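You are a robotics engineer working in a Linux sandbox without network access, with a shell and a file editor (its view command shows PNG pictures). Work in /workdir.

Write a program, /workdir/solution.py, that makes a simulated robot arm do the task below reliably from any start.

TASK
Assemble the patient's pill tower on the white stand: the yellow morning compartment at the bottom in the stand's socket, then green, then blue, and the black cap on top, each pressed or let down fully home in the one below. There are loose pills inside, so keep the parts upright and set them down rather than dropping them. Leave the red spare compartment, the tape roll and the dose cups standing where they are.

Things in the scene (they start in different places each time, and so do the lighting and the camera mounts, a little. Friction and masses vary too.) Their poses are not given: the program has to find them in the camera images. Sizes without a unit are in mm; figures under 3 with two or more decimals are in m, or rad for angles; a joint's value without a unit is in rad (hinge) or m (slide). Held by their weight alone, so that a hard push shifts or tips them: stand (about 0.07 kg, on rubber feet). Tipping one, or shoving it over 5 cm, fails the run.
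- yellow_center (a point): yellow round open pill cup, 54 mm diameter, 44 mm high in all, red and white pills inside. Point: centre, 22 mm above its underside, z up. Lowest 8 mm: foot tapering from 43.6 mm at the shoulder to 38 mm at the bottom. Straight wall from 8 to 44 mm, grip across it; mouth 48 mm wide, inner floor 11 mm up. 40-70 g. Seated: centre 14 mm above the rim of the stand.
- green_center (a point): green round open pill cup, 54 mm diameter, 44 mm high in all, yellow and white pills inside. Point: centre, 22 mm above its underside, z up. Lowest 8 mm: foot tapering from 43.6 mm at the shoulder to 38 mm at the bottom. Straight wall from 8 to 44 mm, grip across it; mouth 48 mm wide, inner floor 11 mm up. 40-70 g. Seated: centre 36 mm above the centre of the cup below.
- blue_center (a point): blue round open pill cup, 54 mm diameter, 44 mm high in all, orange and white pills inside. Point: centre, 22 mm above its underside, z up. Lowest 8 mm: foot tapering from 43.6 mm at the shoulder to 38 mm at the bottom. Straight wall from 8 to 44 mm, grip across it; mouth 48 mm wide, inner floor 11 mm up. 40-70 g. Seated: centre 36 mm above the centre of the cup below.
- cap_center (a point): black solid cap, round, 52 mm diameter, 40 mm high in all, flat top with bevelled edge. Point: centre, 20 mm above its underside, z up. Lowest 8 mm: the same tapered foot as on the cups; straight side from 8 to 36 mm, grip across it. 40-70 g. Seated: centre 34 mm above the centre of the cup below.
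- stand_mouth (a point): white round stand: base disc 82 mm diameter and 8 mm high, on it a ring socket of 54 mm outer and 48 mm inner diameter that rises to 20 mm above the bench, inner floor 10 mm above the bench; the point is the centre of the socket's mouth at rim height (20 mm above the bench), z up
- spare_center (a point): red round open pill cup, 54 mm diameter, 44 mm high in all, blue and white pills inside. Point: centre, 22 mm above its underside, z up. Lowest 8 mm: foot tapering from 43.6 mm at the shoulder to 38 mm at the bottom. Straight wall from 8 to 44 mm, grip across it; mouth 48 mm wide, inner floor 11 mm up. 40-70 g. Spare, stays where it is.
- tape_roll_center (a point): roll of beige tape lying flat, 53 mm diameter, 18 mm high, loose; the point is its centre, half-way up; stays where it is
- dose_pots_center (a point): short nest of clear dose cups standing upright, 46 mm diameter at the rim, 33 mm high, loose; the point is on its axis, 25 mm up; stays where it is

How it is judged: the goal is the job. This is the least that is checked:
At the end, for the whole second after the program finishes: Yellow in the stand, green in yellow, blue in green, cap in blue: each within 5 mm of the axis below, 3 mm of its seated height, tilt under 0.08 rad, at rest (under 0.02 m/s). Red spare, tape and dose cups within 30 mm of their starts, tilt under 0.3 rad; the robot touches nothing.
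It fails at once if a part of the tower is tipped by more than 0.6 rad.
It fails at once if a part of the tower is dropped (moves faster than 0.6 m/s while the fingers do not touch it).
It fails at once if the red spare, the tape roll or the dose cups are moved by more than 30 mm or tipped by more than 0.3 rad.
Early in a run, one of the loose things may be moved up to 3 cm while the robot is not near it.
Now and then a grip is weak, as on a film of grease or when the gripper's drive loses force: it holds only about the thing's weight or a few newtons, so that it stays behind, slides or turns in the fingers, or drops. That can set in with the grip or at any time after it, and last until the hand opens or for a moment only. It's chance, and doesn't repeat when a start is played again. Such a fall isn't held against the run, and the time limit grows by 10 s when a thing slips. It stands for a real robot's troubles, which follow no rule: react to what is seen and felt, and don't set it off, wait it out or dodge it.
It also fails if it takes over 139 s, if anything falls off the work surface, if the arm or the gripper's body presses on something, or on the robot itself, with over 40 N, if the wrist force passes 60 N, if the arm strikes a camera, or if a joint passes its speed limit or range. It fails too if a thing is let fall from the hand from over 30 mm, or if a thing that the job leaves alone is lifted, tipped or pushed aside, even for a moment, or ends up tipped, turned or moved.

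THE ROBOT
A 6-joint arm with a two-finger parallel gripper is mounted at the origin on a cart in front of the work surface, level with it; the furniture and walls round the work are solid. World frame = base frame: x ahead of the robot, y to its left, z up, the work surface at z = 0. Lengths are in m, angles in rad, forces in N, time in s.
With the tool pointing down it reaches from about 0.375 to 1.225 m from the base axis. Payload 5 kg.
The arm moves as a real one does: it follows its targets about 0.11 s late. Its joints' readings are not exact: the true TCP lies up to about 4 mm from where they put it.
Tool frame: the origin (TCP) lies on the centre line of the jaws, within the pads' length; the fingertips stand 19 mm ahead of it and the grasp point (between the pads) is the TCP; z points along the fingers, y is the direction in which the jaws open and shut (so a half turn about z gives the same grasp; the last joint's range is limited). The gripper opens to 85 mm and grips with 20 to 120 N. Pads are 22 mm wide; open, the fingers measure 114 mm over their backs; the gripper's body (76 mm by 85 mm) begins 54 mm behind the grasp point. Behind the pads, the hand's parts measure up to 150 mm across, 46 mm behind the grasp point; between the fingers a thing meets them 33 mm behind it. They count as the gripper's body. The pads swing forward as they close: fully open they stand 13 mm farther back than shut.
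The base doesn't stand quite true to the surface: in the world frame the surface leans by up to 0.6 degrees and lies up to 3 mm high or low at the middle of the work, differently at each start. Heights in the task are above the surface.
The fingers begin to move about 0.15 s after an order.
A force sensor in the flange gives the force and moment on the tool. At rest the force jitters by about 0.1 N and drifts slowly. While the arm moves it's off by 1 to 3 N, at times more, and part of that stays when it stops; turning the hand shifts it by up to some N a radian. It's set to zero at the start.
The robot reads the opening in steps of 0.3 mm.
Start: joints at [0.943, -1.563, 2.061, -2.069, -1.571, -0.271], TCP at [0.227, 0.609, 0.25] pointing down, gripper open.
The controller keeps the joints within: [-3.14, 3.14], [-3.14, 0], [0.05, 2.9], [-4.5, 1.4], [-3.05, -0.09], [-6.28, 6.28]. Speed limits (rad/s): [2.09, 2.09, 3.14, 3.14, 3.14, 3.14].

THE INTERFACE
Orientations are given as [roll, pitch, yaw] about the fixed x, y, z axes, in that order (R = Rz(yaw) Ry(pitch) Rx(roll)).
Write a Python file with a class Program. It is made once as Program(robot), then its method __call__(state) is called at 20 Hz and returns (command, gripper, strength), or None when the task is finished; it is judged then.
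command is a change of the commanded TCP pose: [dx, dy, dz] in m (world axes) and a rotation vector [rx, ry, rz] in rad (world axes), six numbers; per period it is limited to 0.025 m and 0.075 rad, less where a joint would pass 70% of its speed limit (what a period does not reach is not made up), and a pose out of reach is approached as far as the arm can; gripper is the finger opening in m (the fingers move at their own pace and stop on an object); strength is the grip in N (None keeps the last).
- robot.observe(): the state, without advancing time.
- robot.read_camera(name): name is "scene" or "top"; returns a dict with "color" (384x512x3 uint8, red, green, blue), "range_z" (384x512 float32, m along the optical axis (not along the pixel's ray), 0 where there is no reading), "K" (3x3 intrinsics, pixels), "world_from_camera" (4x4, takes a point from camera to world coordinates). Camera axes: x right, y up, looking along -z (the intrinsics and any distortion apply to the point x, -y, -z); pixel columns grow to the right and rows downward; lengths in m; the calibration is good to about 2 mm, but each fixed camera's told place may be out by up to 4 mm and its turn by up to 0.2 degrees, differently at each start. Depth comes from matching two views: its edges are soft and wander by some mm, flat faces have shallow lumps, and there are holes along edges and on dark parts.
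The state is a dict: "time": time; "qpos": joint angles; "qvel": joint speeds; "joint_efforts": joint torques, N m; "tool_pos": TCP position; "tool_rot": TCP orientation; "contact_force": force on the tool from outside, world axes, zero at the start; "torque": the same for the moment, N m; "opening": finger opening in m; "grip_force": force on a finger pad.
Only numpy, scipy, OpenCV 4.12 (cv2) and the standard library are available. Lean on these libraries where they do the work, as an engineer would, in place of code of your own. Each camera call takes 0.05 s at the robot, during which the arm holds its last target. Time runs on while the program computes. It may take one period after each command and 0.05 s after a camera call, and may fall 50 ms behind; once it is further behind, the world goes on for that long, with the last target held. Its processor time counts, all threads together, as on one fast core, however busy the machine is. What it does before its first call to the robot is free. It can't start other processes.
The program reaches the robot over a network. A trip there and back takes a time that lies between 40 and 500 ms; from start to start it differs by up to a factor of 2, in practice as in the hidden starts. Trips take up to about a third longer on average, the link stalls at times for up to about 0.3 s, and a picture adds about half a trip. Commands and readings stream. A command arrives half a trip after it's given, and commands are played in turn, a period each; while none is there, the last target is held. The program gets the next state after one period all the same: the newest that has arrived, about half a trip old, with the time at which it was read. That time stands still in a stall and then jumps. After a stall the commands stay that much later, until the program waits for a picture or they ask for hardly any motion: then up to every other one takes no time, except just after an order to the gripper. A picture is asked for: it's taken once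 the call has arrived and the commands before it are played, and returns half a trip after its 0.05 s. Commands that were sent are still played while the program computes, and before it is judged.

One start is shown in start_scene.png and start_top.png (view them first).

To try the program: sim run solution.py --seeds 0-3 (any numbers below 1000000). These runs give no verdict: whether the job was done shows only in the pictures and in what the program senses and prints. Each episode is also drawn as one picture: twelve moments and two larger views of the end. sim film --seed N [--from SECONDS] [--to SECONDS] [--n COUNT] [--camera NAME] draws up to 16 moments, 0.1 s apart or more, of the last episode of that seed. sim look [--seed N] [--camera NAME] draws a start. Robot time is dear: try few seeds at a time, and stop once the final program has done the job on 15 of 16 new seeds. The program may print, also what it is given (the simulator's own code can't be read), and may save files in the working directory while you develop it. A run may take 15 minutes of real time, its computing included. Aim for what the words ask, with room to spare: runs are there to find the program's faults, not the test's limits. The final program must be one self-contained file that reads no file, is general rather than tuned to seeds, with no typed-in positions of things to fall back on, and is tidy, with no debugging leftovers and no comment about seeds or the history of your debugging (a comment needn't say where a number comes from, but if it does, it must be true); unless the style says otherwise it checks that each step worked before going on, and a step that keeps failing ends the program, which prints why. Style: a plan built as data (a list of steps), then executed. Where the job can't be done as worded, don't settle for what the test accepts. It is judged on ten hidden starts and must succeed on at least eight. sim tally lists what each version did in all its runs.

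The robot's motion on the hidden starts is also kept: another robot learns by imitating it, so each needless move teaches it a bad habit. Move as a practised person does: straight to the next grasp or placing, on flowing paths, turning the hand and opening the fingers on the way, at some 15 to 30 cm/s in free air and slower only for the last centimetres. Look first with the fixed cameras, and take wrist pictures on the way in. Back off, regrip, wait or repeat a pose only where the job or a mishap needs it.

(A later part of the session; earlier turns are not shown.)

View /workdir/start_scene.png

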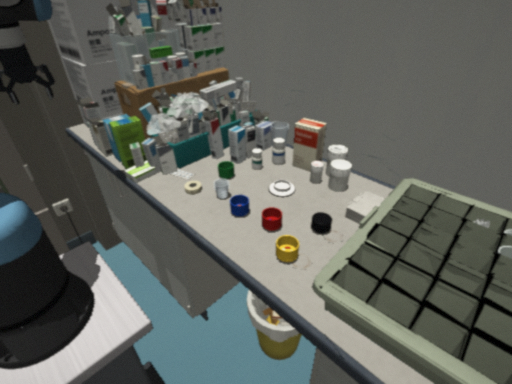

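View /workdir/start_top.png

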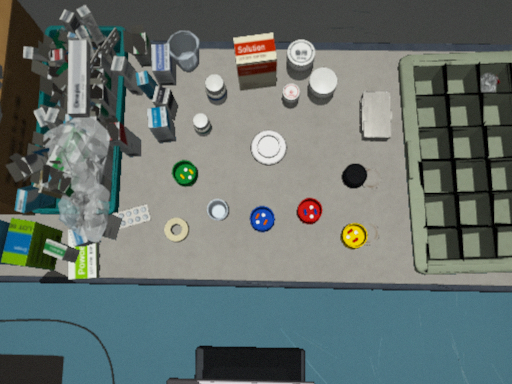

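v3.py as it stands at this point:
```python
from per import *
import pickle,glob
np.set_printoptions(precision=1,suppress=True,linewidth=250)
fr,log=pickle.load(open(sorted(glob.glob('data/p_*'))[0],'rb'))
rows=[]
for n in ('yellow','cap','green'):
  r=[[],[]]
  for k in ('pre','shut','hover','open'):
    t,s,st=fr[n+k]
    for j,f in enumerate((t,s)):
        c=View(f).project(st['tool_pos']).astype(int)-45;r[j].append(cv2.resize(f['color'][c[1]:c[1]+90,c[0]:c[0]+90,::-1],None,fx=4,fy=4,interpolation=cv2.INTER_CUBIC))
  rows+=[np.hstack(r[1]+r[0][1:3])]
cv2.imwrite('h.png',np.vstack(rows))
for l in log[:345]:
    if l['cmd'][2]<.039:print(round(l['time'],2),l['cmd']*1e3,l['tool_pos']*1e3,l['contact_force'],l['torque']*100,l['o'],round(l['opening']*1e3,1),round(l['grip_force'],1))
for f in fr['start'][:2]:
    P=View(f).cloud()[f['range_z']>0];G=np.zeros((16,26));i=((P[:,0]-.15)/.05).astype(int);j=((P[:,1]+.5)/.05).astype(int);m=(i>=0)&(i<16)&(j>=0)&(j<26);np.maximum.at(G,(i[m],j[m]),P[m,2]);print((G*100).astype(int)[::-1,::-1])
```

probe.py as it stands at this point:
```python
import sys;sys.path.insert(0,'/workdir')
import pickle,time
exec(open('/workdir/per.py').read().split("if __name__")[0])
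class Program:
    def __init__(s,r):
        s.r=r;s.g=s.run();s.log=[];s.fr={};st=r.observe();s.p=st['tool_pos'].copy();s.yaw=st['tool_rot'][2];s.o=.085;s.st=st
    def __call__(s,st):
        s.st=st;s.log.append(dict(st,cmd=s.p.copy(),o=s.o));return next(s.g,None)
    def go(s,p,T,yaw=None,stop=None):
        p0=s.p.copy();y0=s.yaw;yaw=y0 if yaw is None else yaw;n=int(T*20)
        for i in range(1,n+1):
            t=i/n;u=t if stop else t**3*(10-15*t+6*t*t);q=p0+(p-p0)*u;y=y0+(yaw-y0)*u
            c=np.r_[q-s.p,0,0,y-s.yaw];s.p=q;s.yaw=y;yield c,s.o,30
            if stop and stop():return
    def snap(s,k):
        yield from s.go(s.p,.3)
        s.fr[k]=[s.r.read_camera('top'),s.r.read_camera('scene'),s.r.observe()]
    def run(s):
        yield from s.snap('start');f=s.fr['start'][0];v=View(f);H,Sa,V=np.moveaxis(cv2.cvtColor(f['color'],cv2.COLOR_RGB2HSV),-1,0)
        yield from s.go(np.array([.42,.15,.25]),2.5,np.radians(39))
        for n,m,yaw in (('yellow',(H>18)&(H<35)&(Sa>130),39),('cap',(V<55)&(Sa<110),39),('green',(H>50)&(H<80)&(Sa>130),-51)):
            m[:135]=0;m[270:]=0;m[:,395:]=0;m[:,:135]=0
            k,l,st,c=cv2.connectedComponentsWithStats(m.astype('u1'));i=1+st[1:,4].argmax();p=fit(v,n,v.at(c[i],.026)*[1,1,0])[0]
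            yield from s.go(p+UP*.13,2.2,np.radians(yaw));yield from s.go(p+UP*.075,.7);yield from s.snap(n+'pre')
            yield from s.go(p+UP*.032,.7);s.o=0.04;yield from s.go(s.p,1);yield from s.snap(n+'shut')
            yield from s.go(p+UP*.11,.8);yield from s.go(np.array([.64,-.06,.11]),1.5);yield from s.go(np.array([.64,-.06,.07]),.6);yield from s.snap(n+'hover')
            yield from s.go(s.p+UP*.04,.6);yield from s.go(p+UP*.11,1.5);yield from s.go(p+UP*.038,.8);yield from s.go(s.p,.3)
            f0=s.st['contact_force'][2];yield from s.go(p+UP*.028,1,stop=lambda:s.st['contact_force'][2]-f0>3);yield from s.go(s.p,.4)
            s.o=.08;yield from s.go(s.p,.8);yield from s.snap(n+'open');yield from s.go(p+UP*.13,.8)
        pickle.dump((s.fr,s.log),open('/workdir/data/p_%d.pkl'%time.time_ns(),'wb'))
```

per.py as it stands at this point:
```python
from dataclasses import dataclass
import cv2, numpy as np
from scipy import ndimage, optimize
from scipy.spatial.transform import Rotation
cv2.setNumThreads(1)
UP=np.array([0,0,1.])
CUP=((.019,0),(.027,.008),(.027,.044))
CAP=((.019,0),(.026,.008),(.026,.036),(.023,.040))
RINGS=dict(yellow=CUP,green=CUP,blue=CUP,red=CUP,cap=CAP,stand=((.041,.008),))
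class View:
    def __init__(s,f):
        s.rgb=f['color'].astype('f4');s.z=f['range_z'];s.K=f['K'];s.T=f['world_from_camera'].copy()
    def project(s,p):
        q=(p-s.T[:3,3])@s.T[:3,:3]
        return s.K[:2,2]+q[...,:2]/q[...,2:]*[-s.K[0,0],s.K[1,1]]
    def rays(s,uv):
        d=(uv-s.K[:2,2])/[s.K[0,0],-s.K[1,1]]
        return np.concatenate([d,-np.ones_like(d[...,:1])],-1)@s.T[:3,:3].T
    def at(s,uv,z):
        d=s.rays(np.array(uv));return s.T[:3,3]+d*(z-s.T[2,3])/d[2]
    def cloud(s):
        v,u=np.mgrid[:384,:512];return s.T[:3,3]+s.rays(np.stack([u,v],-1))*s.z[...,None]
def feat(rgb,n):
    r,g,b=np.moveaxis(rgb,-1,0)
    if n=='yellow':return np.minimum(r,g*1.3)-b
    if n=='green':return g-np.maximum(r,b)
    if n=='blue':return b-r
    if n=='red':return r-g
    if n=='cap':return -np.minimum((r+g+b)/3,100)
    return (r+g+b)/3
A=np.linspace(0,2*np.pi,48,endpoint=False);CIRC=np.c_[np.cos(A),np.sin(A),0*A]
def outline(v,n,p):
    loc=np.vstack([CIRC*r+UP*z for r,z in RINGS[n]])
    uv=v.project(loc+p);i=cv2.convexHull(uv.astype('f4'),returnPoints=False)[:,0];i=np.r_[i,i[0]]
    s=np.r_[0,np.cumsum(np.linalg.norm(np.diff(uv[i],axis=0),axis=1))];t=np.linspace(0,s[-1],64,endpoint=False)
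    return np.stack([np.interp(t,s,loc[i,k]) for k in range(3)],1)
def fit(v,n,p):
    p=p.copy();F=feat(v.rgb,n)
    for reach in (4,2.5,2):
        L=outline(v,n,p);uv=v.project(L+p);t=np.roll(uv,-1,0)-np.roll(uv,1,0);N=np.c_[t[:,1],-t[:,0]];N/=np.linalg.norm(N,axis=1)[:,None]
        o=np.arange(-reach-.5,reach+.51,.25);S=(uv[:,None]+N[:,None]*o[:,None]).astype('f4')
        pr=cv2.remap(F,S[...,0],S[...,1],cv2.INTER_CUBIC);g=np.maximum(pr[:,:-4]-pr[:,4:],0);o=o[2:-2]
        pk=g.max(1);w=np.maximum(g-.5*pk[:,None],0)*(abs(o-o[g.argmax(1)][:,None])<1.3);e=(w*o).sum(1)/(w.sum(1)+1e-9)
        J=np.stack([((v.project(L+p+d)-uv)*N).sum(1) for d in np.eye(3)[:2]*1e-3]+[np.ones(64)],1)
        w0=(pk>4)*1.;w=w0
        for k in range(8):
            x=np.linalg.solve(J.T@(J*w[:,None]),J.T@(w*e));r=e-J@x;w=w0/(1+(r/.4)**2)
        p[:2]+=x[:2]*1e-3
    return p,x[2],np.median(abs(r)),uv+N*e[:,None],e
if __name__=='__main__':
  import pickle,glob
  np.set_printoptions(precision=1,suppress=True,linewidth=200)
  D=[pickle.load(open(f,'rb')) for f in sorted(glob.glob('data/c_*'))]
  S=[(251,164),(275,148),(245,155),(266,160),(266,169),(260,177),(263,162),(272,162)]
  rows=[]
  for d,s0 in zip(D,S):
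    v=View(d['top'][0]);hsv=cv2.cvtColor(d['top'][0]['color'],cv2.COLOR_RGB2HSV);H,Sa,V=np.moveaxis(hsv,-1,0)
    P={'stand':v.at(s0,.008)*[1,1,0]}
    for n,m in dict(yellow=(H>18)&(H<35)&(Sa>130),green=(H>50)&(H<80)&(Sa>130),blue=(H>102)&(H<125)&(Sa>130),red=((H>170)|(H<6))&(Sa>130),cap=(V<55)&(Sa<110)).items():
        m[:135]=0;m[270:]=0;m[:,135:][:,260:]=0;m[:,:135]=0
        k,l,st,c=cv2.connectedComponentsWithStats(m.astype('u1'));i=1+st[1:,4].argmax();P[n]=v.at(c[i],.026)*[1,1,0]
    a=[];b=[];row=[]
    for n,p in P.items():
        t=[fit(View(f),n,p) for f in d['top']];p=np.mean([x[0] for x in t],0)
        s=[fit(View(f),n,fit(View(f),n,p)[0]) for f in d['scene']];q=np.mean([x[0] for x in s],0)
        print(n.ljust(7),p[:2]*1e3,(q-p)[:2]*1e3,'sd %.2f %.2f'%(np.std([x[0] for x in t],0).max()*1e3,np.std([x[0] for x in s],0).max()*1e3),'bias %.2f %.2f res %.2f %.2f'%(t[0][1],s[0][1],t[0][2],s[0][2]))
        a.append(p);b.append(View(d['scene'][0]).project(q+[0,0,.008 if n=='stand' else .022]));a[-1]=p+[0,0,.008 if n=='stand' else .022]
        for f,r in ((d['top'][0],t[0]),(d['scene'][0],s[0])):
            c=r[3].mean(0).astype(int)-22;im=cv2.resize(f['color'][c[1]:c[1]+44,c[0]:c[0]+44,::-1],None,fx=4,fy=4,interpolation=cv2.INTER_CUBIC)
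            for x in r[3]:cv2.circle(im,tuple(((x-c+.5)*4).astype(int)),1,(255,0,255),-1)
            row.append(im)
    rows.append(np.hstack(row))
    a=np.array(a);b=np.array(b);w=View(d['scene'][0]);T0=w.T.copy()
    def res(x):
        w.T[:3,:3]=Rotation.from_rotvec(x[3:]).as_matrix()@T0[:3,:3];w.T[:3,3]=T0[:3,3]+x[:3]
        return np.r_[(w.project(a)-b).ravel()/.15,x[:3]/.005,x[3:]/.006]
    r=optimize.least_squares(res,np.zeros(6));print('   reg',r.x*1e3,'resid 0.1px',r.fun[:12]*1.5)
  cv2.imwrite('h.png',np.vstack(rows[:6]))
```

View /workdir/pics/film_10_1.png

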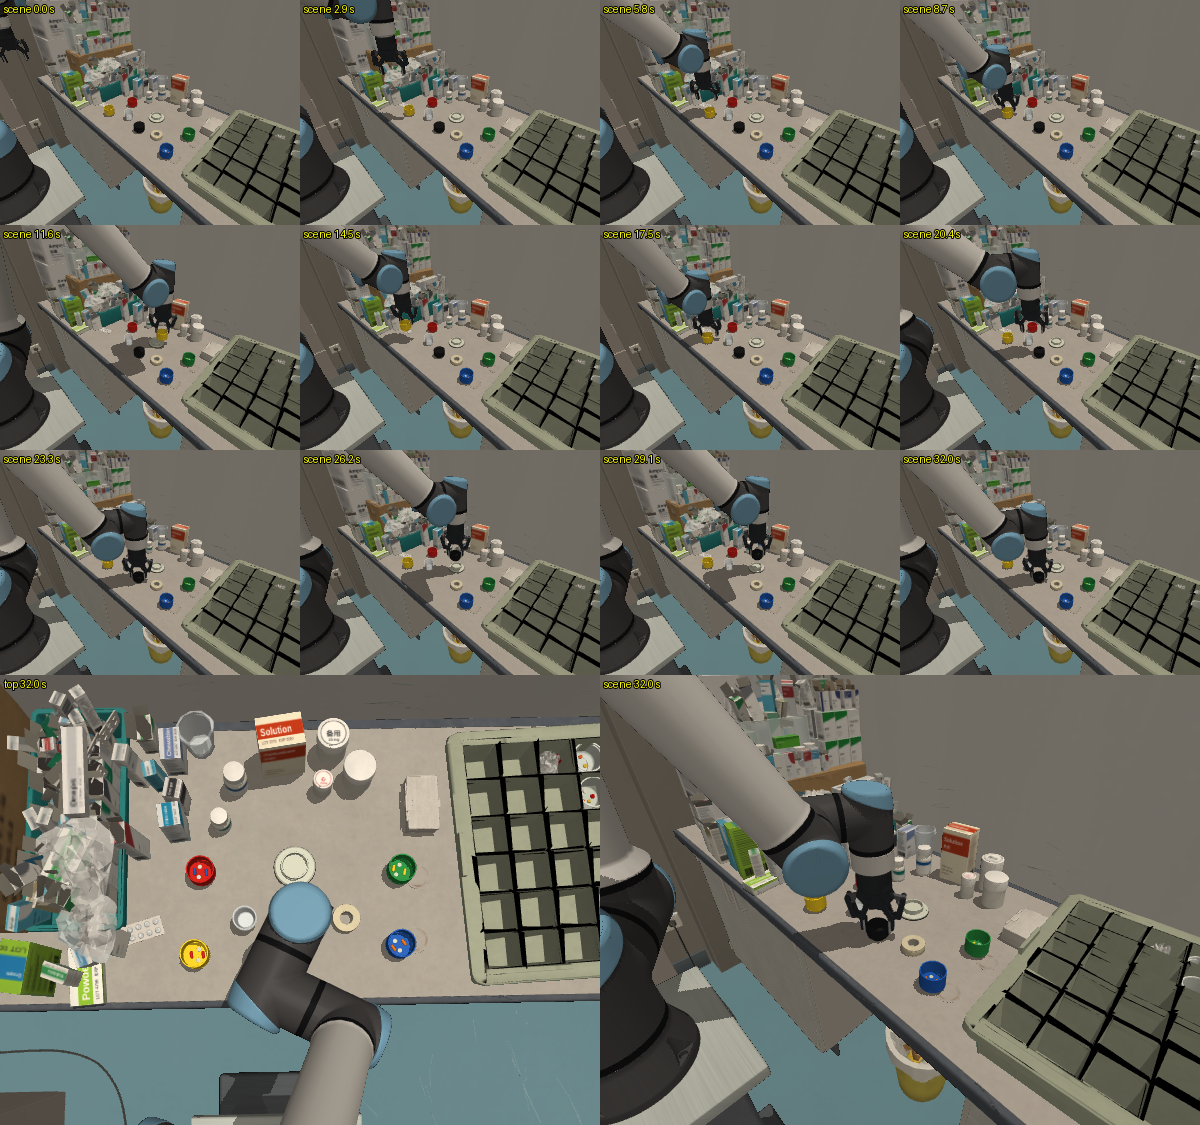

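```bash
cd /workdir; python3 - <<'E'
s=open('probe.py').read()
s=s.replace("s.o,30","s.o,20").replace("p+UP*.038,.8","p+UP*.035,.8").replace("p+UP*.028,1,stop","p+UP*.030,1.7,stop").replace("f0>3);yield from s.go(s.p,.4)","f0>2);yield from s.go(s.p,.6)")
s=s.replace("        pickle.dump((s.fr,s.log),open('/workdir/data/p_%d.pkl'%time.time_ns(),'wb'))","            pickle.dump((s.fr,s.log),open('/workdir/data/p_%s.pkl'%s.id,'wb'))").replace("s.log=[];","s.log=[];s.id=time.time_ns();")
open('probe.py','w').write(s)
E
sim run probe.py --seeds 2; python3 v3.py
```

View /workdir/h.png

```text
seed 2: ran (54.89 s)
  peaks (forces smoothed over 0.04 s; joint_speed as a share of its limit): {'wrist_N': 43.75, 'joint_speed': 0.57}
seed 2 drawn, picture: /workdir/pics/film_11_2.png
1 run
7.22 [490.9 -41.5  38.2] [491.1 -41.6  55.7] [-0.9 -1.1  0.5] [ 2.2 -2.1 -1.8] 0.085 84.9 0.0
7.28 [490.9 -41.5  35. ] [491.  -41.6  50.2] [-0.7 -2.5  2. ] [ 1.9 -2.  -1.7] 0.085 84.9 0.0
7.33 [490.9 -41.5  33. ] [491.  -41.5  45.1] [-1.7 -1.1 -0. ] [ 2.2 -1.6 -2.1] 0.085 84.9 0.0
7.37 [490.9 -41.5  32.1] [490.9 -41.5  41.3] [-1.4 -0.7  0.1] [ 1.7 -2.4 -1.8] 0.085 84.9 0.0
7.42 [490.9 -41.5  32. ] [490.8 -41.5  37.6] [-0.5 -1.7 -0.4] [ 1.7 -1.2 -2.4] 0.085 84.9 0.0
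7.47 [490.9 -41.5  32. ] [490.8 -41.5  34.7] [-1.1 -1.7  0.1] [ 2.3 -1.8 -2.5] 0.04 84.9 0.0
7.5 [490.9 -41.5  32. ] [490.8 -41.5  33.9] [-0.9 -1.2 -0.1] [ 3.  -1.6 -2.2] 0.04 84.9 0.0
7.56 [490.9 -41.5  32. ] [490.8 -41.5  32.6] [-0.9 -1.4  0.3] [ 2.1 -1.8 -2.8] 0.04 84.9 0.0
7.62 [490.9 -41.5  32. ] [490.8 -41.5  32.2] [-0.8 -1.6  0.3] [ 2.4 -1.8 -2.5] 0.04 84.9 0.0
7.67 [490.9 -41.5  32. ] [490.9 -41.5  32. ] [-0.9 -1.6  0.3] [ 1.9 -2.8 -2.7] 0.04 82.7 0.0
7.72 [490.9 -41.5  32. ] [490.9 -41.5  32. ] [-0.8 -1.1  0. ] [ 2.3 -1.7 -2.7] 0.04 77.2 0.0
7.77 [490.9 -41.5  32. ] [490.9 -41.5  32. ] [-1.  -1.2  0.2] [ 2.1 -1.4 -2.8] 0.04 70.4 0.0
7.82 [490.9 -41.5  32. ] [490.9 -41.5  32. ] [-1.3  0.3  0.9] [35.1 12.5 -2.9] 0.04 63.4 0.4
7.87 [490.9 -41.5  32. ] [490.9 -41.5  32. ] [-1.5 -0.8  0.8] [11.1  5.1 -2.3] 0.04 56.0 0.2
7.92 [490.9 -41.5  32. ] [491.1 -41.6  32.2] [-3.3 -0.6  7.9] [37.9 61.2 -2.3] 0.04 54.1 19.6
7.97 [490.9 -41.5  32. ] [491.1 -41.6  32.2] [-2.3 -0.9  7. ] [24.3 43.9 -1.4] 0.04 53.9 19.8
8.03 [490.9 -41.5  32. ] [491.1 -41.6  32.2] [-2.2 -0.8  6.8] [23.9 42.2 -1.8] 0.04 53.9 19.8
8.06 [490.9 -41.5  32. ] [491.1 -41.6  32.2] [-2.3 -1.   6.7] [23.8 41.6 -2.4] 0.04 53.9 19.8
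8.12 [490.9 -41.5  32. ] [491.1 -41.6  32.2] [-2.4 -0.5  6.6] [23.5 42.  -2. ] 0.04 53.9 19.8
8.17 [490.9 -41.5  32. ] [491.1 -41.6  32.2] [-2.2 -0.9  6.6] [23.6 42.3 -1.5] 0.04 53.9 19.8
8.22 [490.9 -41.5  32. ] [491.1 -41.6  32.2] [-2.4 -1.   6.5] [23.5 41.9 -1.7] 0.04 53.9 19.8
8.28 [490.9 -41.5  32. ] [491.1 -41.6  32.2] [-2.2 -1.1  6.6] [23.2 42.  -2. ] 0.04 53.9 19.8
8.32 [490.9 -41.5  32. ] [491.1 -41.6  32.2] [-2.2 -0.8  6.6] [23.8 41.7 -2. ] 0.04 53.9 19.8
8.38 [490.9 -41.5  32. ] [491.1 -41.6  32.2] [-2.5 -0.7  6.5] [24.8 41.7 -1.9] 0.04 53.9 19.8
8.42 [490.9 -41.5  32. ] [491.1 -41.6  32.2] [-2.4 -0.7  6.6] [23.2 41.2 -2. ] 0.04 53.9 19.8
8.47 [490.9 -41.5  32. ] [491.1 -41.6  32.2] [-2.2 -0.6  6.7] [23.8 42.2 -1.7] 0.04 53.9 19.8
8.52 [490.9 -41.5  32. ] [491.1 -41.6  32.2] [-2.1 -0.9  6.6] [23.  42.  -2.1] 0.04 53.9 19.8
8.57 [490.9 -41.5  32. ] [491.1 -41.6  32.2] [-2.1 -0.6  6.3] [24.  41.2 -2.4] 0.04 53.9 19.8
8.62 [490.9 -41.5  32. ] [491.1 -41.6  32.2] [-2.5 -1.   6.6] [23.8 42.5 -2.7] 0.04 53.9 19.8
8.67 [490.9 -41.5  32. ] [491.1 -41.6  32.2] [-2.3 -1.   6.7] [24.  41.4 -1.5] 0.04 53.9 19.8
8.72 [490.9 -41.5  32. ] [491.1 -41.6  32.2] [-2.1 -0.8  6.5] [23.3 41.6 -2.2] 0.04 53.9 19.8
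9.07 [490.9 -41.5  32.2] [491.1 -41.6  32.2] [-2.6 -0.8  7. ] [23.5 41.7 -2. ] 0.04 53.9 19.8
9.12 [490.9 -41.5  33.3] [491.1 -41.6  32.2] [-2.  -1.1  6.5] [23.1 41.2 -2.4] 0.04 53.9 19.8
9.17 [490.9 -41.5  35.8] [491.1 -41.6  32.2] [-1.7 -1.   5. ] [16.6 23.5 -2.6] 0.04 53.9 20.1
15.28 [490.9 -41.5  38.7] [491.1 -41.6  64.7] [-1.7 -0.4  0.8] [ 1.8 -0.6 -1.8] 0.04 53.9 21.2
15.35 [490.9 -41.5  36.2] [490.9 -41.5  54.4] [-1.7 -0.5 -0. ] [ 2.6 -0.2 -1.4] 0.04 53.9 21.2
15.4 [490.9 -41.5  35.2] [490.9 -41.5  47.8] [-1.  -1.3 -0.1] [ 2.2 -1.3 -1.9] 0.04 53.9 21.2
15.45 [490.9 -41.5  35. ] [490.8 -41.5  42.7] [-1.  -1.5 -0.2] [ 1.6 -0.7 -1.8] 0.04 53.9 21.2
15.5 [490.9 -41.5  35. ] [490.7 -41.4  39. ] [-1.5 -0.5 -0.7] [ 2.4 -1.3 -2.3] 0.04 53.9 21.2
15.55 [490.9 -41.5  35. ] [490.7 -41.4  36.8] [-1.  -0.9 -0.6] [ 1.7 -1.4 -2.3] 0.04 53.9 21.2
15.6 [490.9 -41.5  35. ] [490.7 -41.4  35.7] [-1.6 -1.3 -0.4] [ 2.3 -2.1 -1.4] 0.04 53.9 21.2
15.66 [490.9 -41.5  35. ] [490.7 -41.5  35.2] [-1.  -1.1 -0.4] [ 2.6 -2.4 -2.8] 0.04 53.9 21.2
15.71 [490.9 -41.5  35. ] [490.8 -41.5  35. ] [-0.7 -1.2 -0.3] [ 3.3 -1.7 -2. ] 0.04 53.9 21.2
15.75 [490.9 -41.5  35. ] [490.8 -41.5  35. ] [-1.3 -1.  -0.2] [ 2.8 -2.4 -2.2] 0.04 53.9 21.2
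15.79 [490.9 -41.5  34.9] [490.8 -41.5  35. ] [-1.1 -1.2  0. ] [ 2.8 -2.1 -2. ] 0.04 53.9 21.2
15.85 [490.9 -41.5  34.7] [490.9 -41.5  35. ] [-1.2 -1.2  0. ] [ 2.2 -2.7 -2.6] 0.04 53.9 21.2
15.9 [490.9 -41.5  34.6] [490.9 -41.5  35. ] [-0.8 -0.8 -0.3] [ 2.7 -2.2 -2.5] 0.04 53.9 21.2
15.95 [490.9 -41.5  34.4] [490.9 -41.5  34.9] [-0.9 -1.2 -0.2] [ 2.7 -2.1 -2.3] 0.04 53.9 21.2
15.99 [490.9 -41.5  34.3] [490.9 -41.5  34.8] [-1.2 -1.2 -0. ] [ 2.7 -1.6 -2.5] 0.04 53.9 21.2
16.06 [490.9 -41.5  34.1] [490.9 -41.5  34.6] [-1.1 -0.9  0.2] [ 2.1 -2.3 -2.5] 0.04 53.9 21.2
16.1 [490.9 -41.5  34. ] [490.9 -41.5  34.5] [-1.2 -0.9  0.1] [ 2.1 -1.8 -2.6] 0.04 53.9 21.2
16.15 [490.9 -41.5  33.8] [490.9 -41.5  34.3] [-1.1 -1.1 -0.1] [ 2.6 -1.7 -2.8] 0.04 53.9 21.2
16.2 [490.9 -41.5  33.7] [490.9 -41.5  34.2] [-1.1 -0.9  0.1] [ 1.9 -2.1 -2.1] 0.04 53.9 21.2
16.25 [490.9 -41.5  33.5] [490.9 -41.5  34.1] [-1.  -1.1 -0.1] [ 2.  -2.6 -2.8] 0.04 53.9 21.2
16.3 [490.9 -41.5  33.4] [490.9 -41.5  33.9] [-0.7 -1.1  0.2] [ 2.3 -1.9 -2.1] 0.04 53.9 21.2
16.35 [490.9 -41.5  33.2] [490.9 -41.5  33.8] [-0.4 -1.   0.2] [ 2.4 -1.3 -1.8] 0.04 53.9 21.2
16.41 [490.9 -41.5  33.1] [490.9 -41.5  33.6] [-0.8 -1.2 -0.1] [ 3.  -1.  -2.1] 0.04 53.9 21.2
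16.46 [490.9 -41.5  32.9] [490.9 -41.5  33.4] [-1.2 -0.9 -0.4] [ 2.  -1.3 -1.7] 0.04 53.9 21.2
16.5 [490.9 -41.5  32.8] [490.9 -41.5  33.3] [-0.4 -1.3 -0.2] [ 2.7 -1.2 -1.4] 0.04 53.9 21.2
16.55 [490.9 -41.5  32.6] [490.9 -41.5  33.2] [-0.4 -1.3 -0.1] [ 1.8 -1.6 -1.9] 0.04 53.9 21.2
16.6 [490.9 -41.5  32.5] [490.9 -41.5  33. ] [-0.9 -1.2 -0. ] [ 2.2 -1.7 -2.1] 0.04 53.9 21.2
16.64 [490.9 -41.5  32.4] [490.9 -41.5  32.9] [-0.7 -1.2 -0.1] [ 2.8 -2.5 -2.3] 0.04 53.9 21.2
16.71 [490.9 -41.5  32.2] [490.9 -41.5  32.7] [-0.9 -1.2 -0.2] [ 2.5 -1.6 -1.9] 0.04 53.9 21.2
16.75 [490.9 -41.5  32.1] [490.9 -41.5  32.6] [-0.9 -1.2  0. ] [ 2.9 -0.8 -2.8] 0.04 53.9 21.2
16.79 [490.9 -41.5  31.9] [490.9 -41.5  32.5] [-0.7 -1.4 -0.3] [ 2.7 -1.8 -1.9] 0.04 53.9 21.2
16.79 [490.9 -41.5  31.8] [490.9 -41.5  32.5] [-0.7 -1.4 -0.3] [ 2.7 -1.8 -1.9] 0.04 53.9 21.2
16.79 [490.9 -41.5  31.6] [490.9 -41.5  32.5] [-0.7 -1.4 -0.3] [ 2.7 -1.8 -1.9] 0.04 53.9 21.2
16.95 [490.9 -41.5  31.5] [491.1 -41.6  32.2] [-3.2 -0.3  9.5] [42.7 75.7 -1.7] 0.04 53.9 22.0
16.99 [490.9 -41.5  31.5] [491.1 -41.6  32.2] [-3.4 -0.3 10.5] [44.4 79.7 -2.4] 0.04 53.9 22.1
17.05 [490.9 -41.5  31.5] [491.2 -41.6  32.2] [-3.9 -0.  11.8] [49.7 93.5 -2.6] 0.04 53.9 22.2
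17.09 [490.9 -41.5  31.5] [491.2 -41.6  32.1] [-4.5  0.2 14.5] [ 56.6 111.3  -2.3] 0.04 53.9 22.4
17.15 [490.9 -41.5  31.5] [491.3 -41.7  32.1] [-5.7  1.1 18.3] [ 69.8 139.8  -2.9] 0.04 53.9 22.7
17.19 [490.9 -41.5  31.5] [491.4 -41.7  32.1] [-6.   0.8 20.3] [ 77.3 152.4  -2.8] 0.04 53.9 22.9
17.19 [490.9 -41.5  31.5] [491.4 -41.7  32.1] [-6.   0.8 20.3] [ 77.3 152.4  -2.8] 0.04 53.9 22.9
17.3 [490.9 -41.5  31.5] [491.5 -41.8  32.1] [-6.5  1.2 20.9] [ 80.8 161.4  -3. ] 0.04 53.9 22.9
17.35 [490.9 -41.5  31.5] [491.5 -41.8  32.1] [-6.   1.2 21.3] [ 82.5 164.8  -3.7] 0.04 53.9 23.0
17.4 [490.9 -41.5  31.5] [491.5 -41.8  32.1] [-6.7  1.2 21.1] [ 82.2 166.8  -3.1] 0.04 53.9 23.0
17.45 [490.9 -41.5  31.5] [491.5 -41.8  32.1] [-6.3  1.1 21.2] [ 81.5 165.7  -4. ] 0.04 53.9 23.0
17.51 [490.9 -41.5  31.5] [491.5 -41.8  32.1] [-6.3  1.  21.2] [ 82.4 166.2  -3.2] 0.04 53.9 23.0
17.55 [490.9 -41.5  31.5] [491.5 -41.8  32.1] [-6.6  1.2 21. ] [ 82.3 166.2  -2.9] 0.04 53.9 23.0
17.61 [490.9 -41.5  31.5] [491.5 -41.8  32.1] [-6.6  1.1 21.2] [ 82.6 165.9  -3.4] 0.08 53.9 23.0
17.65 [490.9 -41.5  31.5] [491.5 -41.8  32.1] [-6.1  0.8 21.2] [ 81.6 165.9  -2.7] 0.08 53.9 23.0
17.7 [490.9 -41.5  31.5] [491.5 -41.8  32.1] [-6.4  1.  20.7] [ 82.2 165.9  -3.1] 0.08 53.9 23.0
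17.75 [490.9 -41.5  31.5] [491.5 -41.8  32.1] [-6.6  1.3 21. ] [ 81.2 165.9  -3.2] 0.08 53.9 23.0
17.81 [490.9 -41.5  31.5] [491.5 -41.8  32.1] [-0.5 -1.1  5.1] [10.8  3.1 -2.5] 0.08 54.4 6.7
17.85 [490.9 -41.5  31.5] [491.2 -41.6  31.8] [-1.  -1.3  0.3] [ 3.2  0.9 -1.6] 0.08 59.8 0.0
17.91 [490.9 -41.5  31.5] [491.  -41.5  31.6] [-1.2 -1.3  0.5] [ 2.9 -0.8 -2.9] 0.08 68.0 0.0
17.95 [490.9 -41.5  31.5] [490.9 -41.5  31.5] [-1.2 -1.4  0.1] [ 1.9 -1.3 -2.5] 0.08 73.7 0.0
18.0 [490.9 -41.5  31.5] [490.9 -41.5  31.5] [-0.7 -1.4  0.3] [ 2.5 -1.2 -1.8] 0.08 79.4 0.0
18.05 [490.9 -41.5  31.5] [490.9 -41.5  31.5] [-0.8 -1.1  0.3] [ 3.6 -1.1 -1.8] 0.08 80.0 0.0
18.1 [490.9 -41.5  31.5] [490.9 -41.5  31.5] [-0.9 -1.1  0.1] [ 1.9 -1.  -2. ] 0.08 80.0 0.0
18.15 [490.9 -41.5  31.5] [490.9 -41.5  31.5] [-1.1 -1.2 -0.1] [ 2.7 -0.6 -3. ] 0.08 80.0 0.0
18.2 [490.9 -41.5  31.5] [490.9 -41.5  31.5] [-1.1 -1.3  0.3] [ 2.4 -0.8 -2.5] 0.08 80.0 0.0
18.25 [490.9 -41.5  31.5] [490.9 -41.5  31.5] [-0.8 -1.2  0.5] [ 2.6 -1.3 -1.6] 0.08 80.0 0.0
18.3 [490.9 -41.5  31.5] [490.9 -41.5  31.5] [-0.9 -1.1  0.4] [ 2.4 -1.6 -1.9] 0.08 80.0 0.0
18.34 [490.9 -41.5  31.5] [490.9 -41.5  31.5] [-0.6 -1.1 -0.1] [ 1.6 -1.6 -1.8] 0.08 80.0 0.0
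18.4 [490.9 -41.5  31.5] [490.9 -41.5  31.5] [-0.7 -1.1  0.1] [ 2.1 -1.  -2. ] 0.08 80.0 0.0
18.45 [490.9 -41.5  31.5] [490.9 -41.5  31.5] [-0.7 -1.3  0.2] [ 2.1 -1.4 -2.1] 0.08 80.0 0.0
18.49 [490.9 -41.5  31.5] [490.9 -41.5  31.5] [-1.1 -1.4  0.3] [ 2.3 -0.8 -2.4] 0.08 80.0 0.0
18.55 [490.9 -41.5  31.5] [490.9 -41.5  31.5] [-1.1 -0.9 -0. ] [ 2.7 -0.5 -1.8] 0.08 80.0 0.0
[[ 0  0  0  0  0  0 25 25 25 25 24 24 24 23 23 23 22 22 21 22 22 20 20 20 20 19]
 [ 0  0  0  0  0  0 24 17 24 24 16 11 11  9  1 17 17 16 11  7  1  1  6  9 10  9]
 [ 0  0  0  0  0  0 23 22 22 24 15 10 11  9  9 17 17 17 11  9  6  2  9 10  9 10]
 [ 0  0  0  0  0  0 23 23 22 25 18 12 13  2 10  3  1  7  9 10  3  4  9  9  9  9]
 [ 0  0  0  0  0  0 22 20 21 25 24 12 13  8  8  1  1  1  1  1  1  4  9  9  8  8]
 [ 0  0  0  0  0  0 21 21 22 24 23 13 13  7  7  2  2  1  1  1  1  5 10 10  8  8]
 [ 0  0  0  0  0  0 21 21 24 24 24 12  4  4  1  2  2  1  1  1  2  2 10 10  9  8]
 [ 0  0  0  0  0  0 22 24 24 25 24  2  3  3  3  2  1  1  1  1  2  2  9 10  9  8]
 [ 0  0  0  0  0  5 19 23 23 23 22  1  1  1  3  3  3  3  4  4  3  2  1  9  8  8]
 [ 0  0  0  0  0 11 17 21 18 21 20  1  3  4  3  3  3  3  4  3  5  4  1  9  8  8]
 [ 0  0  0  0  0  0 18 18 11 19 18  1  3  3  1  1  1  1  1  1  1  1  1  9 10  9]
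 [ 0  0  0  0  0  5 17 18  5  4  1  1  1  1  1  1  1  1  1  1  1  1  1  9  9  9]
 [ 0  0  0  0  0  0  0  0  0  0  0  0  0  0  0  0  0  0  0  0  0  0  0  0  0  0]
 [ 0  0  0  0  0  0  0  0  0  0  0  0  0  0  0  0  0  0  0  0  0  0  0  0  0  0]
 [ 0  0  0  0  0  0  0  0  0  0  0  0  0  0  0  0  0  0  0  0  0  0  0  0  0  0]
 [ 0  0  0  0  0  0  0  0  0  0  0  0  0  0  0  0  0  0  0  0  0  0  0  0  0  0]]
[[ 0  0  0  0  0 46 46 46 46 46 47 47 47 47 47 48 48 48 48 48 49 49 49 49 49 41]
 [ 0  0  0  0  0 46 45 21 23 23 15 10  9  9  1 15 16 15  9  6  0  0  7  8  8  8]
 [ 0  0 41 46 46 46 45 22 23 23 15 10  9  9  8 16 16 15  9  8  0  2  8  8  8  8]
 [ 0  0 41 42 46 46 45 22 22 23 17 11 11  5  8  1  0  6  8  8  1  3  8  8  7  7]
 [ 0  0 46 46 46 40 32 20 23 23 16 12 12  6  6  0  0  0  0  0  1  3  7  8  7  7]
 [ 0  0 46 46 46 41 35 21 22 23 20 12 12  6  6  1  1  0  0  0  0  3  8  9  8  7]
 [ 0  0 46 46 47 41 34 22 23 23 22  7  3  4  0  1  1  0  0  0  1  1  9  9  8  7]
 [ 0  0 46 45 47 47 34 24 23 24 22  0  3  3  3  0  0  1  3  0  1  1  8  9  7  8]
 [ 0  0 47 45 47 47 35 22 23 22 21  1  3  1  3  3  3  3  4  4  2  0  6  8  8  8]
 [ 0  0 47 20 24 24 22 19 18 20 19  2  3  3  3  3  3  3  3  3  3  3  6  8  7  8]
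 [47 47 47 18 14 15 16 16 11 17 17  0  3  3  0  0  0  0  0  0  0  0  5  8  8  8]
 [45 18 18 18 14 15 16 16  9  3  0  0  0  0  0  0  0  0  0  0  0  0  0  8  8  8]
 [29 30 32 45 46  0 47 48 48  0  0  0  0  0  0  0  0  0  0  0  0  0  0  0  0  0]
 [36 41 42 45 46  0 47 49 49  0  0  0  0  0  0  0  0  0  0  0  0  0  0  0  0  0]
 [ 0  0 29 35 46  0  0 49 49  0  0  0  0  0  0  0  0  0  0  0  0  0  0  0  0  0]
 [22 24 28 33  0  0  0  0  0  0  0  0  0  0  0  0  0  0  0  0  0  0  0  0  0  0]]
```

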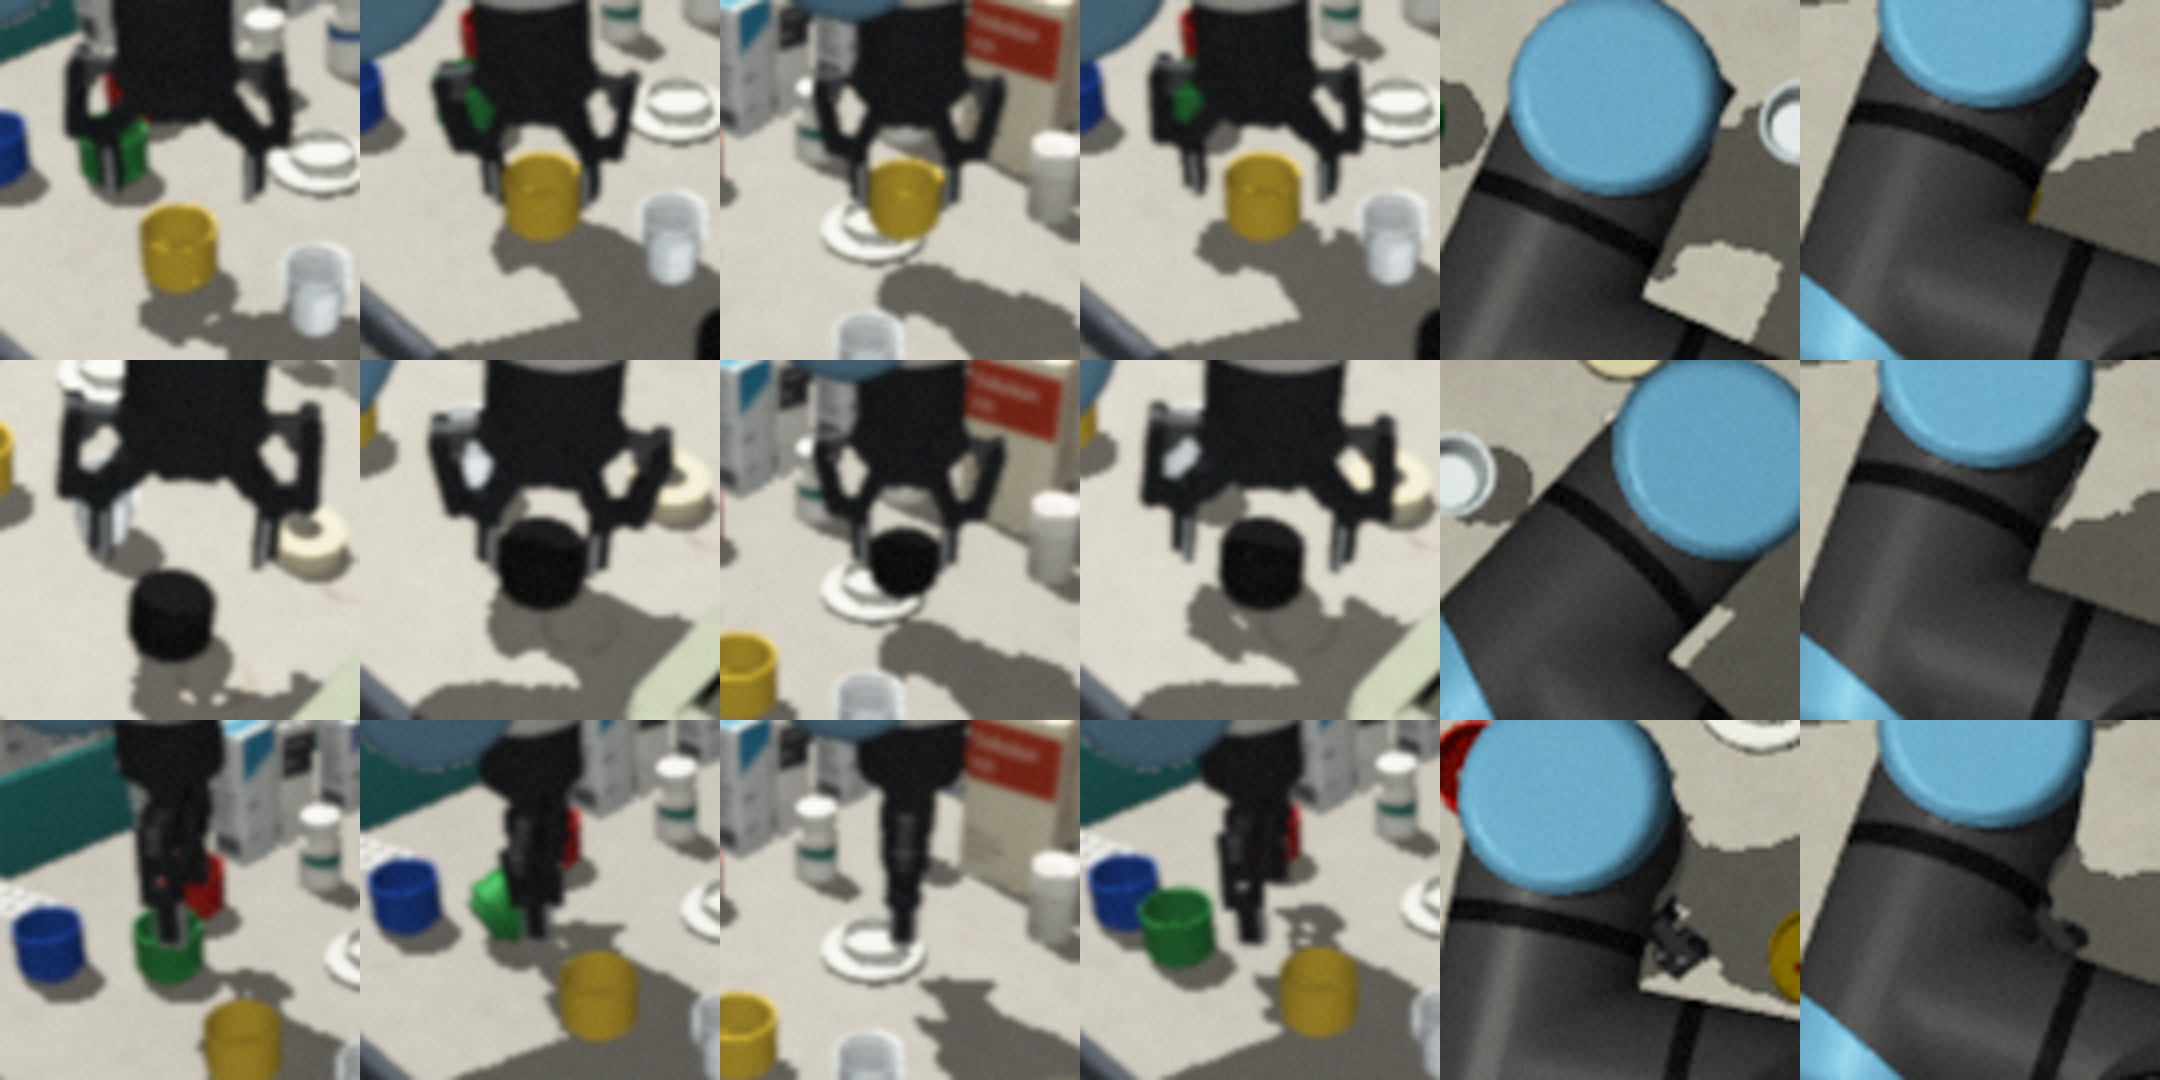

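```bash
cd /workdir; cat > v4.py <<'E'
import per
from per import *
import pickle,glob
np.set_printoptions(precision=1,suppress=True,linewidth=250)
fr,log=pickle.load(open(sorted(glob.glob('data/p_*'))[0],'rb'))
for k,(t,s,st) in fr.items():
    if k=='start':continue
    v=View(t);F=v.rgb[...,2]-v.rgb[...,0];m=(F>45)&(v.cloud()[...,2]>.2)&(v.z>0)
    m=ndimage.binary_fill_holes(cv2.morphologyEx(m.astype('u1'),cv2.MORPH_CLOSE,np.ones((3,3))))
    n,l,a,c=cv2.connectedComponentsWithStats(m.astype('u1'));tp=st['tool_pos']
    i=1+np.linalg.norm(c[1:]-v.project(tp+UP*.4),axis=1).argmin();P=v.cloud()[(l==i)&(v.z>0)];z=np.median(P[:,2])
    e=cv2.fitEllipse(np.argwhere(l==i)[:,::-1][ (ndimage.binary_erosion(l==i)==0)[l==i]].astype('f4'))
    print(k,tp*1e3,'h %.1f'%((z-tp[2])*1e3),[(v.at(c[i],tp[2]+h)-tp)[:2]*1e3 for h in (.35,.37,.39)],np.array(e[1]),'r %.1f'%(np.sqrt(a[i,4]/np.pi)*np.median(v.z[l==i])/599.6*1e3),'q %.2f'%st['qpos'][0])
# per-direction residuals of cups in scene
for k in ('pre','shut','hover','open'):
  for n in ('yellow','cap'):
    t,s,st=fr[n+k];v=View(s);p=st['tool_pos']*[1,1,0]+UP*(st['tool_pos'][2]-.032 if k=='hover' else 0)
    r=fit(v,n,fit(v,n,p)[0]);print(n,k,(r[0]-p)*1e3,round(r[1],2),r[4][::3])
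for l in log:
    if l['contact_force'][2]>25:print(l['time'],l['cmd']*1e3,l['tool_pos']*1e3,l['contact_force'],l['grip_force'])
E
python3 v4.py; sed -i 's/^RINGS=\(.*\)/RINGS=\1\nRIM=((.027,.044),)/; s/for r,z in RINGS\[n\]\])/for r,z in (RIM if v.K[0,0]>400 and RINGS[n] is CUP else RINGS[n])])/; s/w0=(pk>4)\*1.;/w0=(pk>4)*1.*((N[:,1]>-.6)|(n!="stand")|(v.K[0,0]>400));/; s/x\[3:\]\/.006/x[3:]\/.003/' per.py; python3 per.py
```

```text
yellowpre [490.9 -41.5  75. ] h 329.8 [array([-7.6,  0.8]), array([-11. ,   0.5]), array([-14.5,   0.3])] [49.1 51.8] r 41.8 q -0.45
yellowshut [491.1 -41.6  32.2] h 330.8 [array([-6.6,  2. ]), array([-10. ,   1.7]), array([-13.3,   1.5])] [48.  49.6] r 42.1 q -0.45
yellowhover [640. -60.  70.] h 330.8 [array([-12.6,   0.8]), array([-19. ,   0.9]), array([-25.5,   1.1])] [46.5 49.4] r 41.0 q -0.37
yellowopen [490.9 -41.5  31.5] h 330.2 [array([-7.3,  1.9]), array([-10.6,   1.7]), array([-13.9,   1.4])] [47.9 48.8] r 41.7 q -0.45
cappre [ 480.3 -236.5   75. ] h 330.2 [array([-6.1,  9. ]), array([-9.3, 12.7]), array([-12.6,  16.4])] [50.4 52.2] r 42.3 q -0.79
capshut [ 480.4 -236.5   32.1] h 330.2 [array([-6.3,  8.7]), array([-9.4, 12.3]), array([-12.5,  15.9])] [48.6 49. ] r 42.0 q -0.79
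caphover [640. -60.  70.] h 330.8 [array([-12.9,   1.1]), array([-19.4,   1.3]), array([-25.8,   1.4])] [46.6 48.7] r 40.6 q -0.37
capopen [ 480.3 -236.5   31.2] h 330.1 [array([-6.2,  9.1]), array([-9.3, 12.6]), array([-12.4,  16.2])] [47.5 49.4] r 41.8 q -0.79
greenpre [526.9  61.1  75. ] h 330.5 [array([-8.4, -3.7]), array([-12.6,  -6. ]), array([-16.8,  -8.3])] [48.4 50.6] r 41.3 q -0.22
greenshut [526.9  61.1  32. ] h 331.1 [array([-7.7, -3.8]), array([-11.8,  -6. ]), array([-15.8,  -8.2])] [46.4 48.9] r 41.4 q -0.22
greenhover [640. -60.  70.] h 331.1 [array([-13.5,   1.1]), array([-20. ,   1.2]), array([-26.4,   1.4])] [46.1 47.7] r 40.0 q -0.37
greenopen [526.9  61.1  30. ] h 330.8 [array([-7.5, -3.8]), array([-11.6,  -6. ]), array([-15.6,  -8.2])] [46.7 48.9] r 41.7 q -0.22
yellow pre [-7.   0.7  0. ] -0.32 [-0.9 -0.5 -0.3 -0.  -0.   0.1 -0.2 -0.5 -0.6 -0.6 -0.6 -0.5 -0.   0.1 -0.4 -0.4 -0.1 -0.2 -0.2 -0.6 -0.9 -1. ]
cap pre [-8.5 -0.9  0. ] -1.11 [-1.4 -1.3 -1.2 -0.9 -1.1 -1.  -1.  -0.8 -1.1 -1.3 -1.5 -1.2 -1.2 -1.1 -1.2 -0.  -0.8 -1.1 -1.2 -1.1 -1.3 -1.4]
yellow shut [-4.7 -2.8  0. ] -0.19 [-0.5 -0.2  0.1  0.   0.  -0.1 -0.3 -0.6 -0.7 -0.4 -0.1 -0.1 -0.2 -0.1 -0.2 -0.2 -0.2  0.   0.1 -0.4 -0.5 -0.6]
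cap shut [-5.9 -3.   0. ] -0.83 [ 0.2  0.4 -0.5 -0.8 -0.9 -0.9 -0.8 -0.9 -0.8 -1.  -1.4 -0.8  0.   0.  -0.8 -0.1 -1.  -1.2 -1.3 -1.  -1.   0.5]
yellow hover [-4.4 -3.3  0. ] -0.28 [ 0.4 -0.3 -0.3 -0.7 -0.7 -0.1 -0.2 -0.  -0.2 -0.2 -0.7 -0.6 -0.2 -0.3 -0.1 -0.2 -0.3 -0.6 -0.3 -0.1 -0.1  0.3]
cap hover [-5.2 -4.   0. ] -1.27 [-0.3 -0.1 -0.6 -1.6 -1.4 -1.3 -1.4 -1.  -1.  -1.5 -1.6 -1.3  0.2  0.1 -0.8 -1.3 -1.5 -1.3 -1.5 -1.4 -1.2 -0.6]
yellow open [-3.8 -3.6  0. ] -0.27 [-1.1 -0.4 -0.  -0.1 -0.   0.1 -0.3 -0.3 -0.5 -0.4 -0.5 -0.6 -0.1 -0.1 -0.2 -0.2 -0.3 -0.3 -0.1 -0.7 -0.9 -1.1]
cap open [-6.  -3.5  0. ] -1.08 [-1.5 -1.5 -1.2 -0.9 -1.  -1.  -1.  -1.  -0.8 -1.  -1.6 -1.1 -1.3 -1.3 -1.1 -0.2 -0.8 -1.1 -1.2 -1.  -1.  -1.4]
40.55 [526.9  61.1  33. ] [528.9  60.9  48. ] [ 8.4  4.  49.5] 25.23002564907074
stand   [618.5 -38.1] [  0.4 -10.4] sd 0.02 0.09 bias -0.99 -0.70 res 0.10 0.24
yellow  [468.  166.6] [ 4.4 -3.8] sd 0.01 0.02 bias 0.13 -0.19 res 0.12 0.15
green   [ 606.3 -243.4] [ 3.3 -6.1] sd 0.02 0.07 bias -0.03 -0.29 res 0.11 0.10
blue    [ 461.8 -236.4] [ 4.3 -5.6] sd 0.01 0.01 bias -0.02 -0.35 res 0.10 0.08
red     [609.8 143. ] [ 4.2 -5.2] sd 0.01 0.05 bias 0.01 -0.29 res 0.09 0.15
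cap     [488.  -47.5] [ 2.8 -7.5] sd 0.02 0.03 bias -0.31 -0.85 res 0.11 0.13
   reg [-6.5  6.5 -1.9 -0.8 -5.7  0.2] resid 0.1px [-3.1 -8.4  2.3  3.4  0.6  2.   0.1  3.   0.9  3.1 -1.  -3.6]
stand   [670.  -87.3] [-7.  -1.8] sd 0.01 0.07 bias -0.90 -0.80 res 0.09 0.24
yellow  [462.5 147.1] [-2.7 -0.8] sd 0.01 0.04 bias 0.02 -0.25 res 0.10 0.17
green   [ 518.2 -146.7] [-2.5  0.9] sd 0.03 0.04 bias 0.08 -0.17 res 0.09 0.14
blue    [610.2 133.2] [-2.2  0.7] sd 0.01 0.05 bias 0.01 -0.38 res 0.09 0.21
red     [492.7 -54.3] [-2.4  0.4] sd 0.00 0.01 bias 0.07 -0.32 res 0.11 0.16
cap     [512.7  50.1] [-5.  -3.3] sd 0.01 0.06 bias -0.40 -0.80 res 0.08 0.20
   reg [-2.1 -2.2  2.8 -1.5 -3.9 -0.4] resid 0.1px [ 0.9 -4.5  0.6  0.3 -0.6  2.9 -0.1  4.8 -0.4  2.2 -0.1 -5.9]
stand   [658.8 -18.4] [-9.9 -2.1] sd 0.01 0.04 bias -0.75 -0.43 res 0.08 0.28
yellow  [489.2 -41.6] [-5.6  1.5] sd 0.00 0.03 bias 0.13 -0.17 res 0.09 0.22
green   [524.9  59.8] [-4.9  1.8] sd 0.02 0.07 bias 0.17 0.02 res 0.11 0.23
blue    [469.6 153.1] [-4.9  3.1] sd 0.01 0.07 bias 0.06 -0.35 res 0.11 0.18
red     [605.7 143.1] [-4.7  3.3] sd 0.01 0.09 bias 0.13 -0.28 res 0.11 0.35
cap     [ 480.3 -236.5] [-8.5 -0.8] sd 0.03 0.03 bias -0.42 -1.00 res 0.13 0.10
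   reg [ 4.6  3.1  0.7 -7.9 -6.6  2. ] resid 0.1px [ 1.5 -5.1 -0.8  2.8 -1.5  1.7 -0.4 -0.2  1.8  2.5 -0.2 -1.7]
stand   [661.1 -52.2] [-2.6 -0.5] sd 0.02 0.13 bias -0.71 -0.46 res 0.11 0.23
yellow  [528.4  61.9] [2.2 6.3] sd 0.01 0.02 bias 0.14 0.11 res 0.09 0.17
green   [493.5 -37.8] [1.  4.5] sd 0.03 0.12 bias 0.22 0.01 res 0.10 0.16
blue    [610.8 133.5] [3.2 7.6] sd 0.01 0.06 bias 0.05 -0.11 res 0.09 0.16
red     [475.7 152.1] [2.1 8.5] sd 0.03 0.05 bias 0.10 -0.05 res 0.12 0.15
cap     [ 478.  -239.7] [-2.3 -0.3] sd 0.02 0.03 bias -0.39 -0.75 res 0.14 0.15
   reg [ 2.7  6.  -4.7 -9.3 -7.7  3.1] resid 0.1px [ 1.1 -6.  -0.4  2.2 -0.2  3.   1.6  2.  -0.6  0.1 -1.  -1.2]
stand   [644.3 -77.5] [ 2.5 -0.5] sd 0.02 0.03 bias -0.77 -0.44 res 0.09 0.19
yellow  [491.9 -43.2] [5.  4.1] sd 0.00 0.05 bias 0.05 -0.05 res 0.08 0.16
green   [ 473. -232.] [6.1 2.1] sd 0.01 0.04 bias 0.08 -0.02 res 0.11 0.11
blue    [ 514.4 -139.1] [5.7 2.6] sd 0.01 0.03 bias 0.01 -0.09 res 0.09 0.14
red     [518.1  54. ] [4.5 4.6] sd 0.02 0.04 bias 0.02 -0.12 res 0.10 0.20
cap     [601.  134.7] [1.3 1.6] sd 0.01 0.02 bias -0.45 -0.93 res 0.11 0.11
   reg [ -7.6  -0.2 -10.2   4.2  -9.4  -2.9] resid 0.1px [-2.6 -6.2  1.3  2.7 -1.   1.4 -1.   1.5  1.5  2.9  2.2 -3.2]
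stand   [612.6 -54.8] [-1.7 -4.3] sd 0.01 0.05 bias -0.77 -0.48 res 0.07 0.23
yellow  [607.  140.1] [4.8 4.1] sd 0.01 0.05 bias -0.03 -0.21 res 0.09 0.17
green   [511.8  52.5] [2.6 1.6] sd 0.03 0.07 bias 0.19 -0.28 res 0.08 0.23
blue    [ 517.2 -137.2] [ 2.1 -0.9] sd 0.02 0.02 bias -0.00 -0.43 res 0.13 0.17
red     [474.3 159.3] [3.3 3.1] sd 0.01 0.06 bias 0.02 -0.43 res 0.12 0.34
cap     [ 603.4 -247.4] [-0.6 -2.7] sd 0.02 0.01 bias -0.41 -1.14 res 0.13 0.11
   reg [-0.5  5.6 -2.3 -6.8 -5.6  2.5] resid 0.1px [-1.3 -8.7  2.1  4.4  0.8  1.1 -1.8  3.4 -0.6  0.2  1.  -0.2]
stand   [635.4 -64.2] [0.6 2. ] sd 0.01 0.03 bias -0.74 -0.49 res 0.09 0.20
yellow  [494.7 -52.2] [3.9 7.1] sd 0.03 0.02 bias 0.06 -0.05 res 0.12 0.14
green   [472.  152.1] [3.7 8.5] sd 0.01 0.08 bias 0.12 -0.12 res 0.09 0.14
blue    [ 464.8 -246.8] [3.6 5.7] sd 0.01 0.02 bias 0.05 -0.12 res 0.11 0.11
red     [ 609.5 -252.8] [3.8 5.1] sd 0.01 0.03 bias 0.06 -0.06 res 0.10 0.13
cap     [ 513.4 -138.9] [2.5 4.6] sd 0.01 0.03 bias -0.27 -0.92 res 0.11 0.12
   reg [-4.8 -4.5 -6.1  0.7 -7.6  1.2] resid 0.1px [-2.7 -7.3  1.   2.8  1.9  2.1  0.2  2.   0.2  2.7 -0.7 -3. ]
stand   [ 631.1 -102.9] [-7.  -4.7] sd 0.01 0.05 bias -0.65 -0.33 res 0.08 0.25
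yellow  [ 602.1 -250.1] [-4.5 -1.1] sd 0.00 0.02 bias 0.02 -0.20 res 0.07 0.09
green   [ 517.6 -145.7] [-3.5 -0.8] sd 0.02 0.05 bias 0.12 -0.10 res 0.10 0.18
blue    [599.2 136.2] [0.4 2.9] sd 0.02 0.12 bias 0.09 -0.34 res 0.09 0.14
red     [496.  -45.2] [-2.1  0.3] sd 0.02 0.02 bias 0.09 -0.21 res 0.10 0.11
cap     [ 479.6 -234. ] [-7.3 -4.1] sd 0.02 0.03 bias -0.19 -0.95 res 0.14 0.24
   reg [ 6.4  5.   1.6 -8.4 -1.4  4.1] resid 0.1px [-1.1 -8.1  3.1  5.9  0.3  3.7 -0.1  2.9 -1.   3.7 -1.4 -7.6]
```

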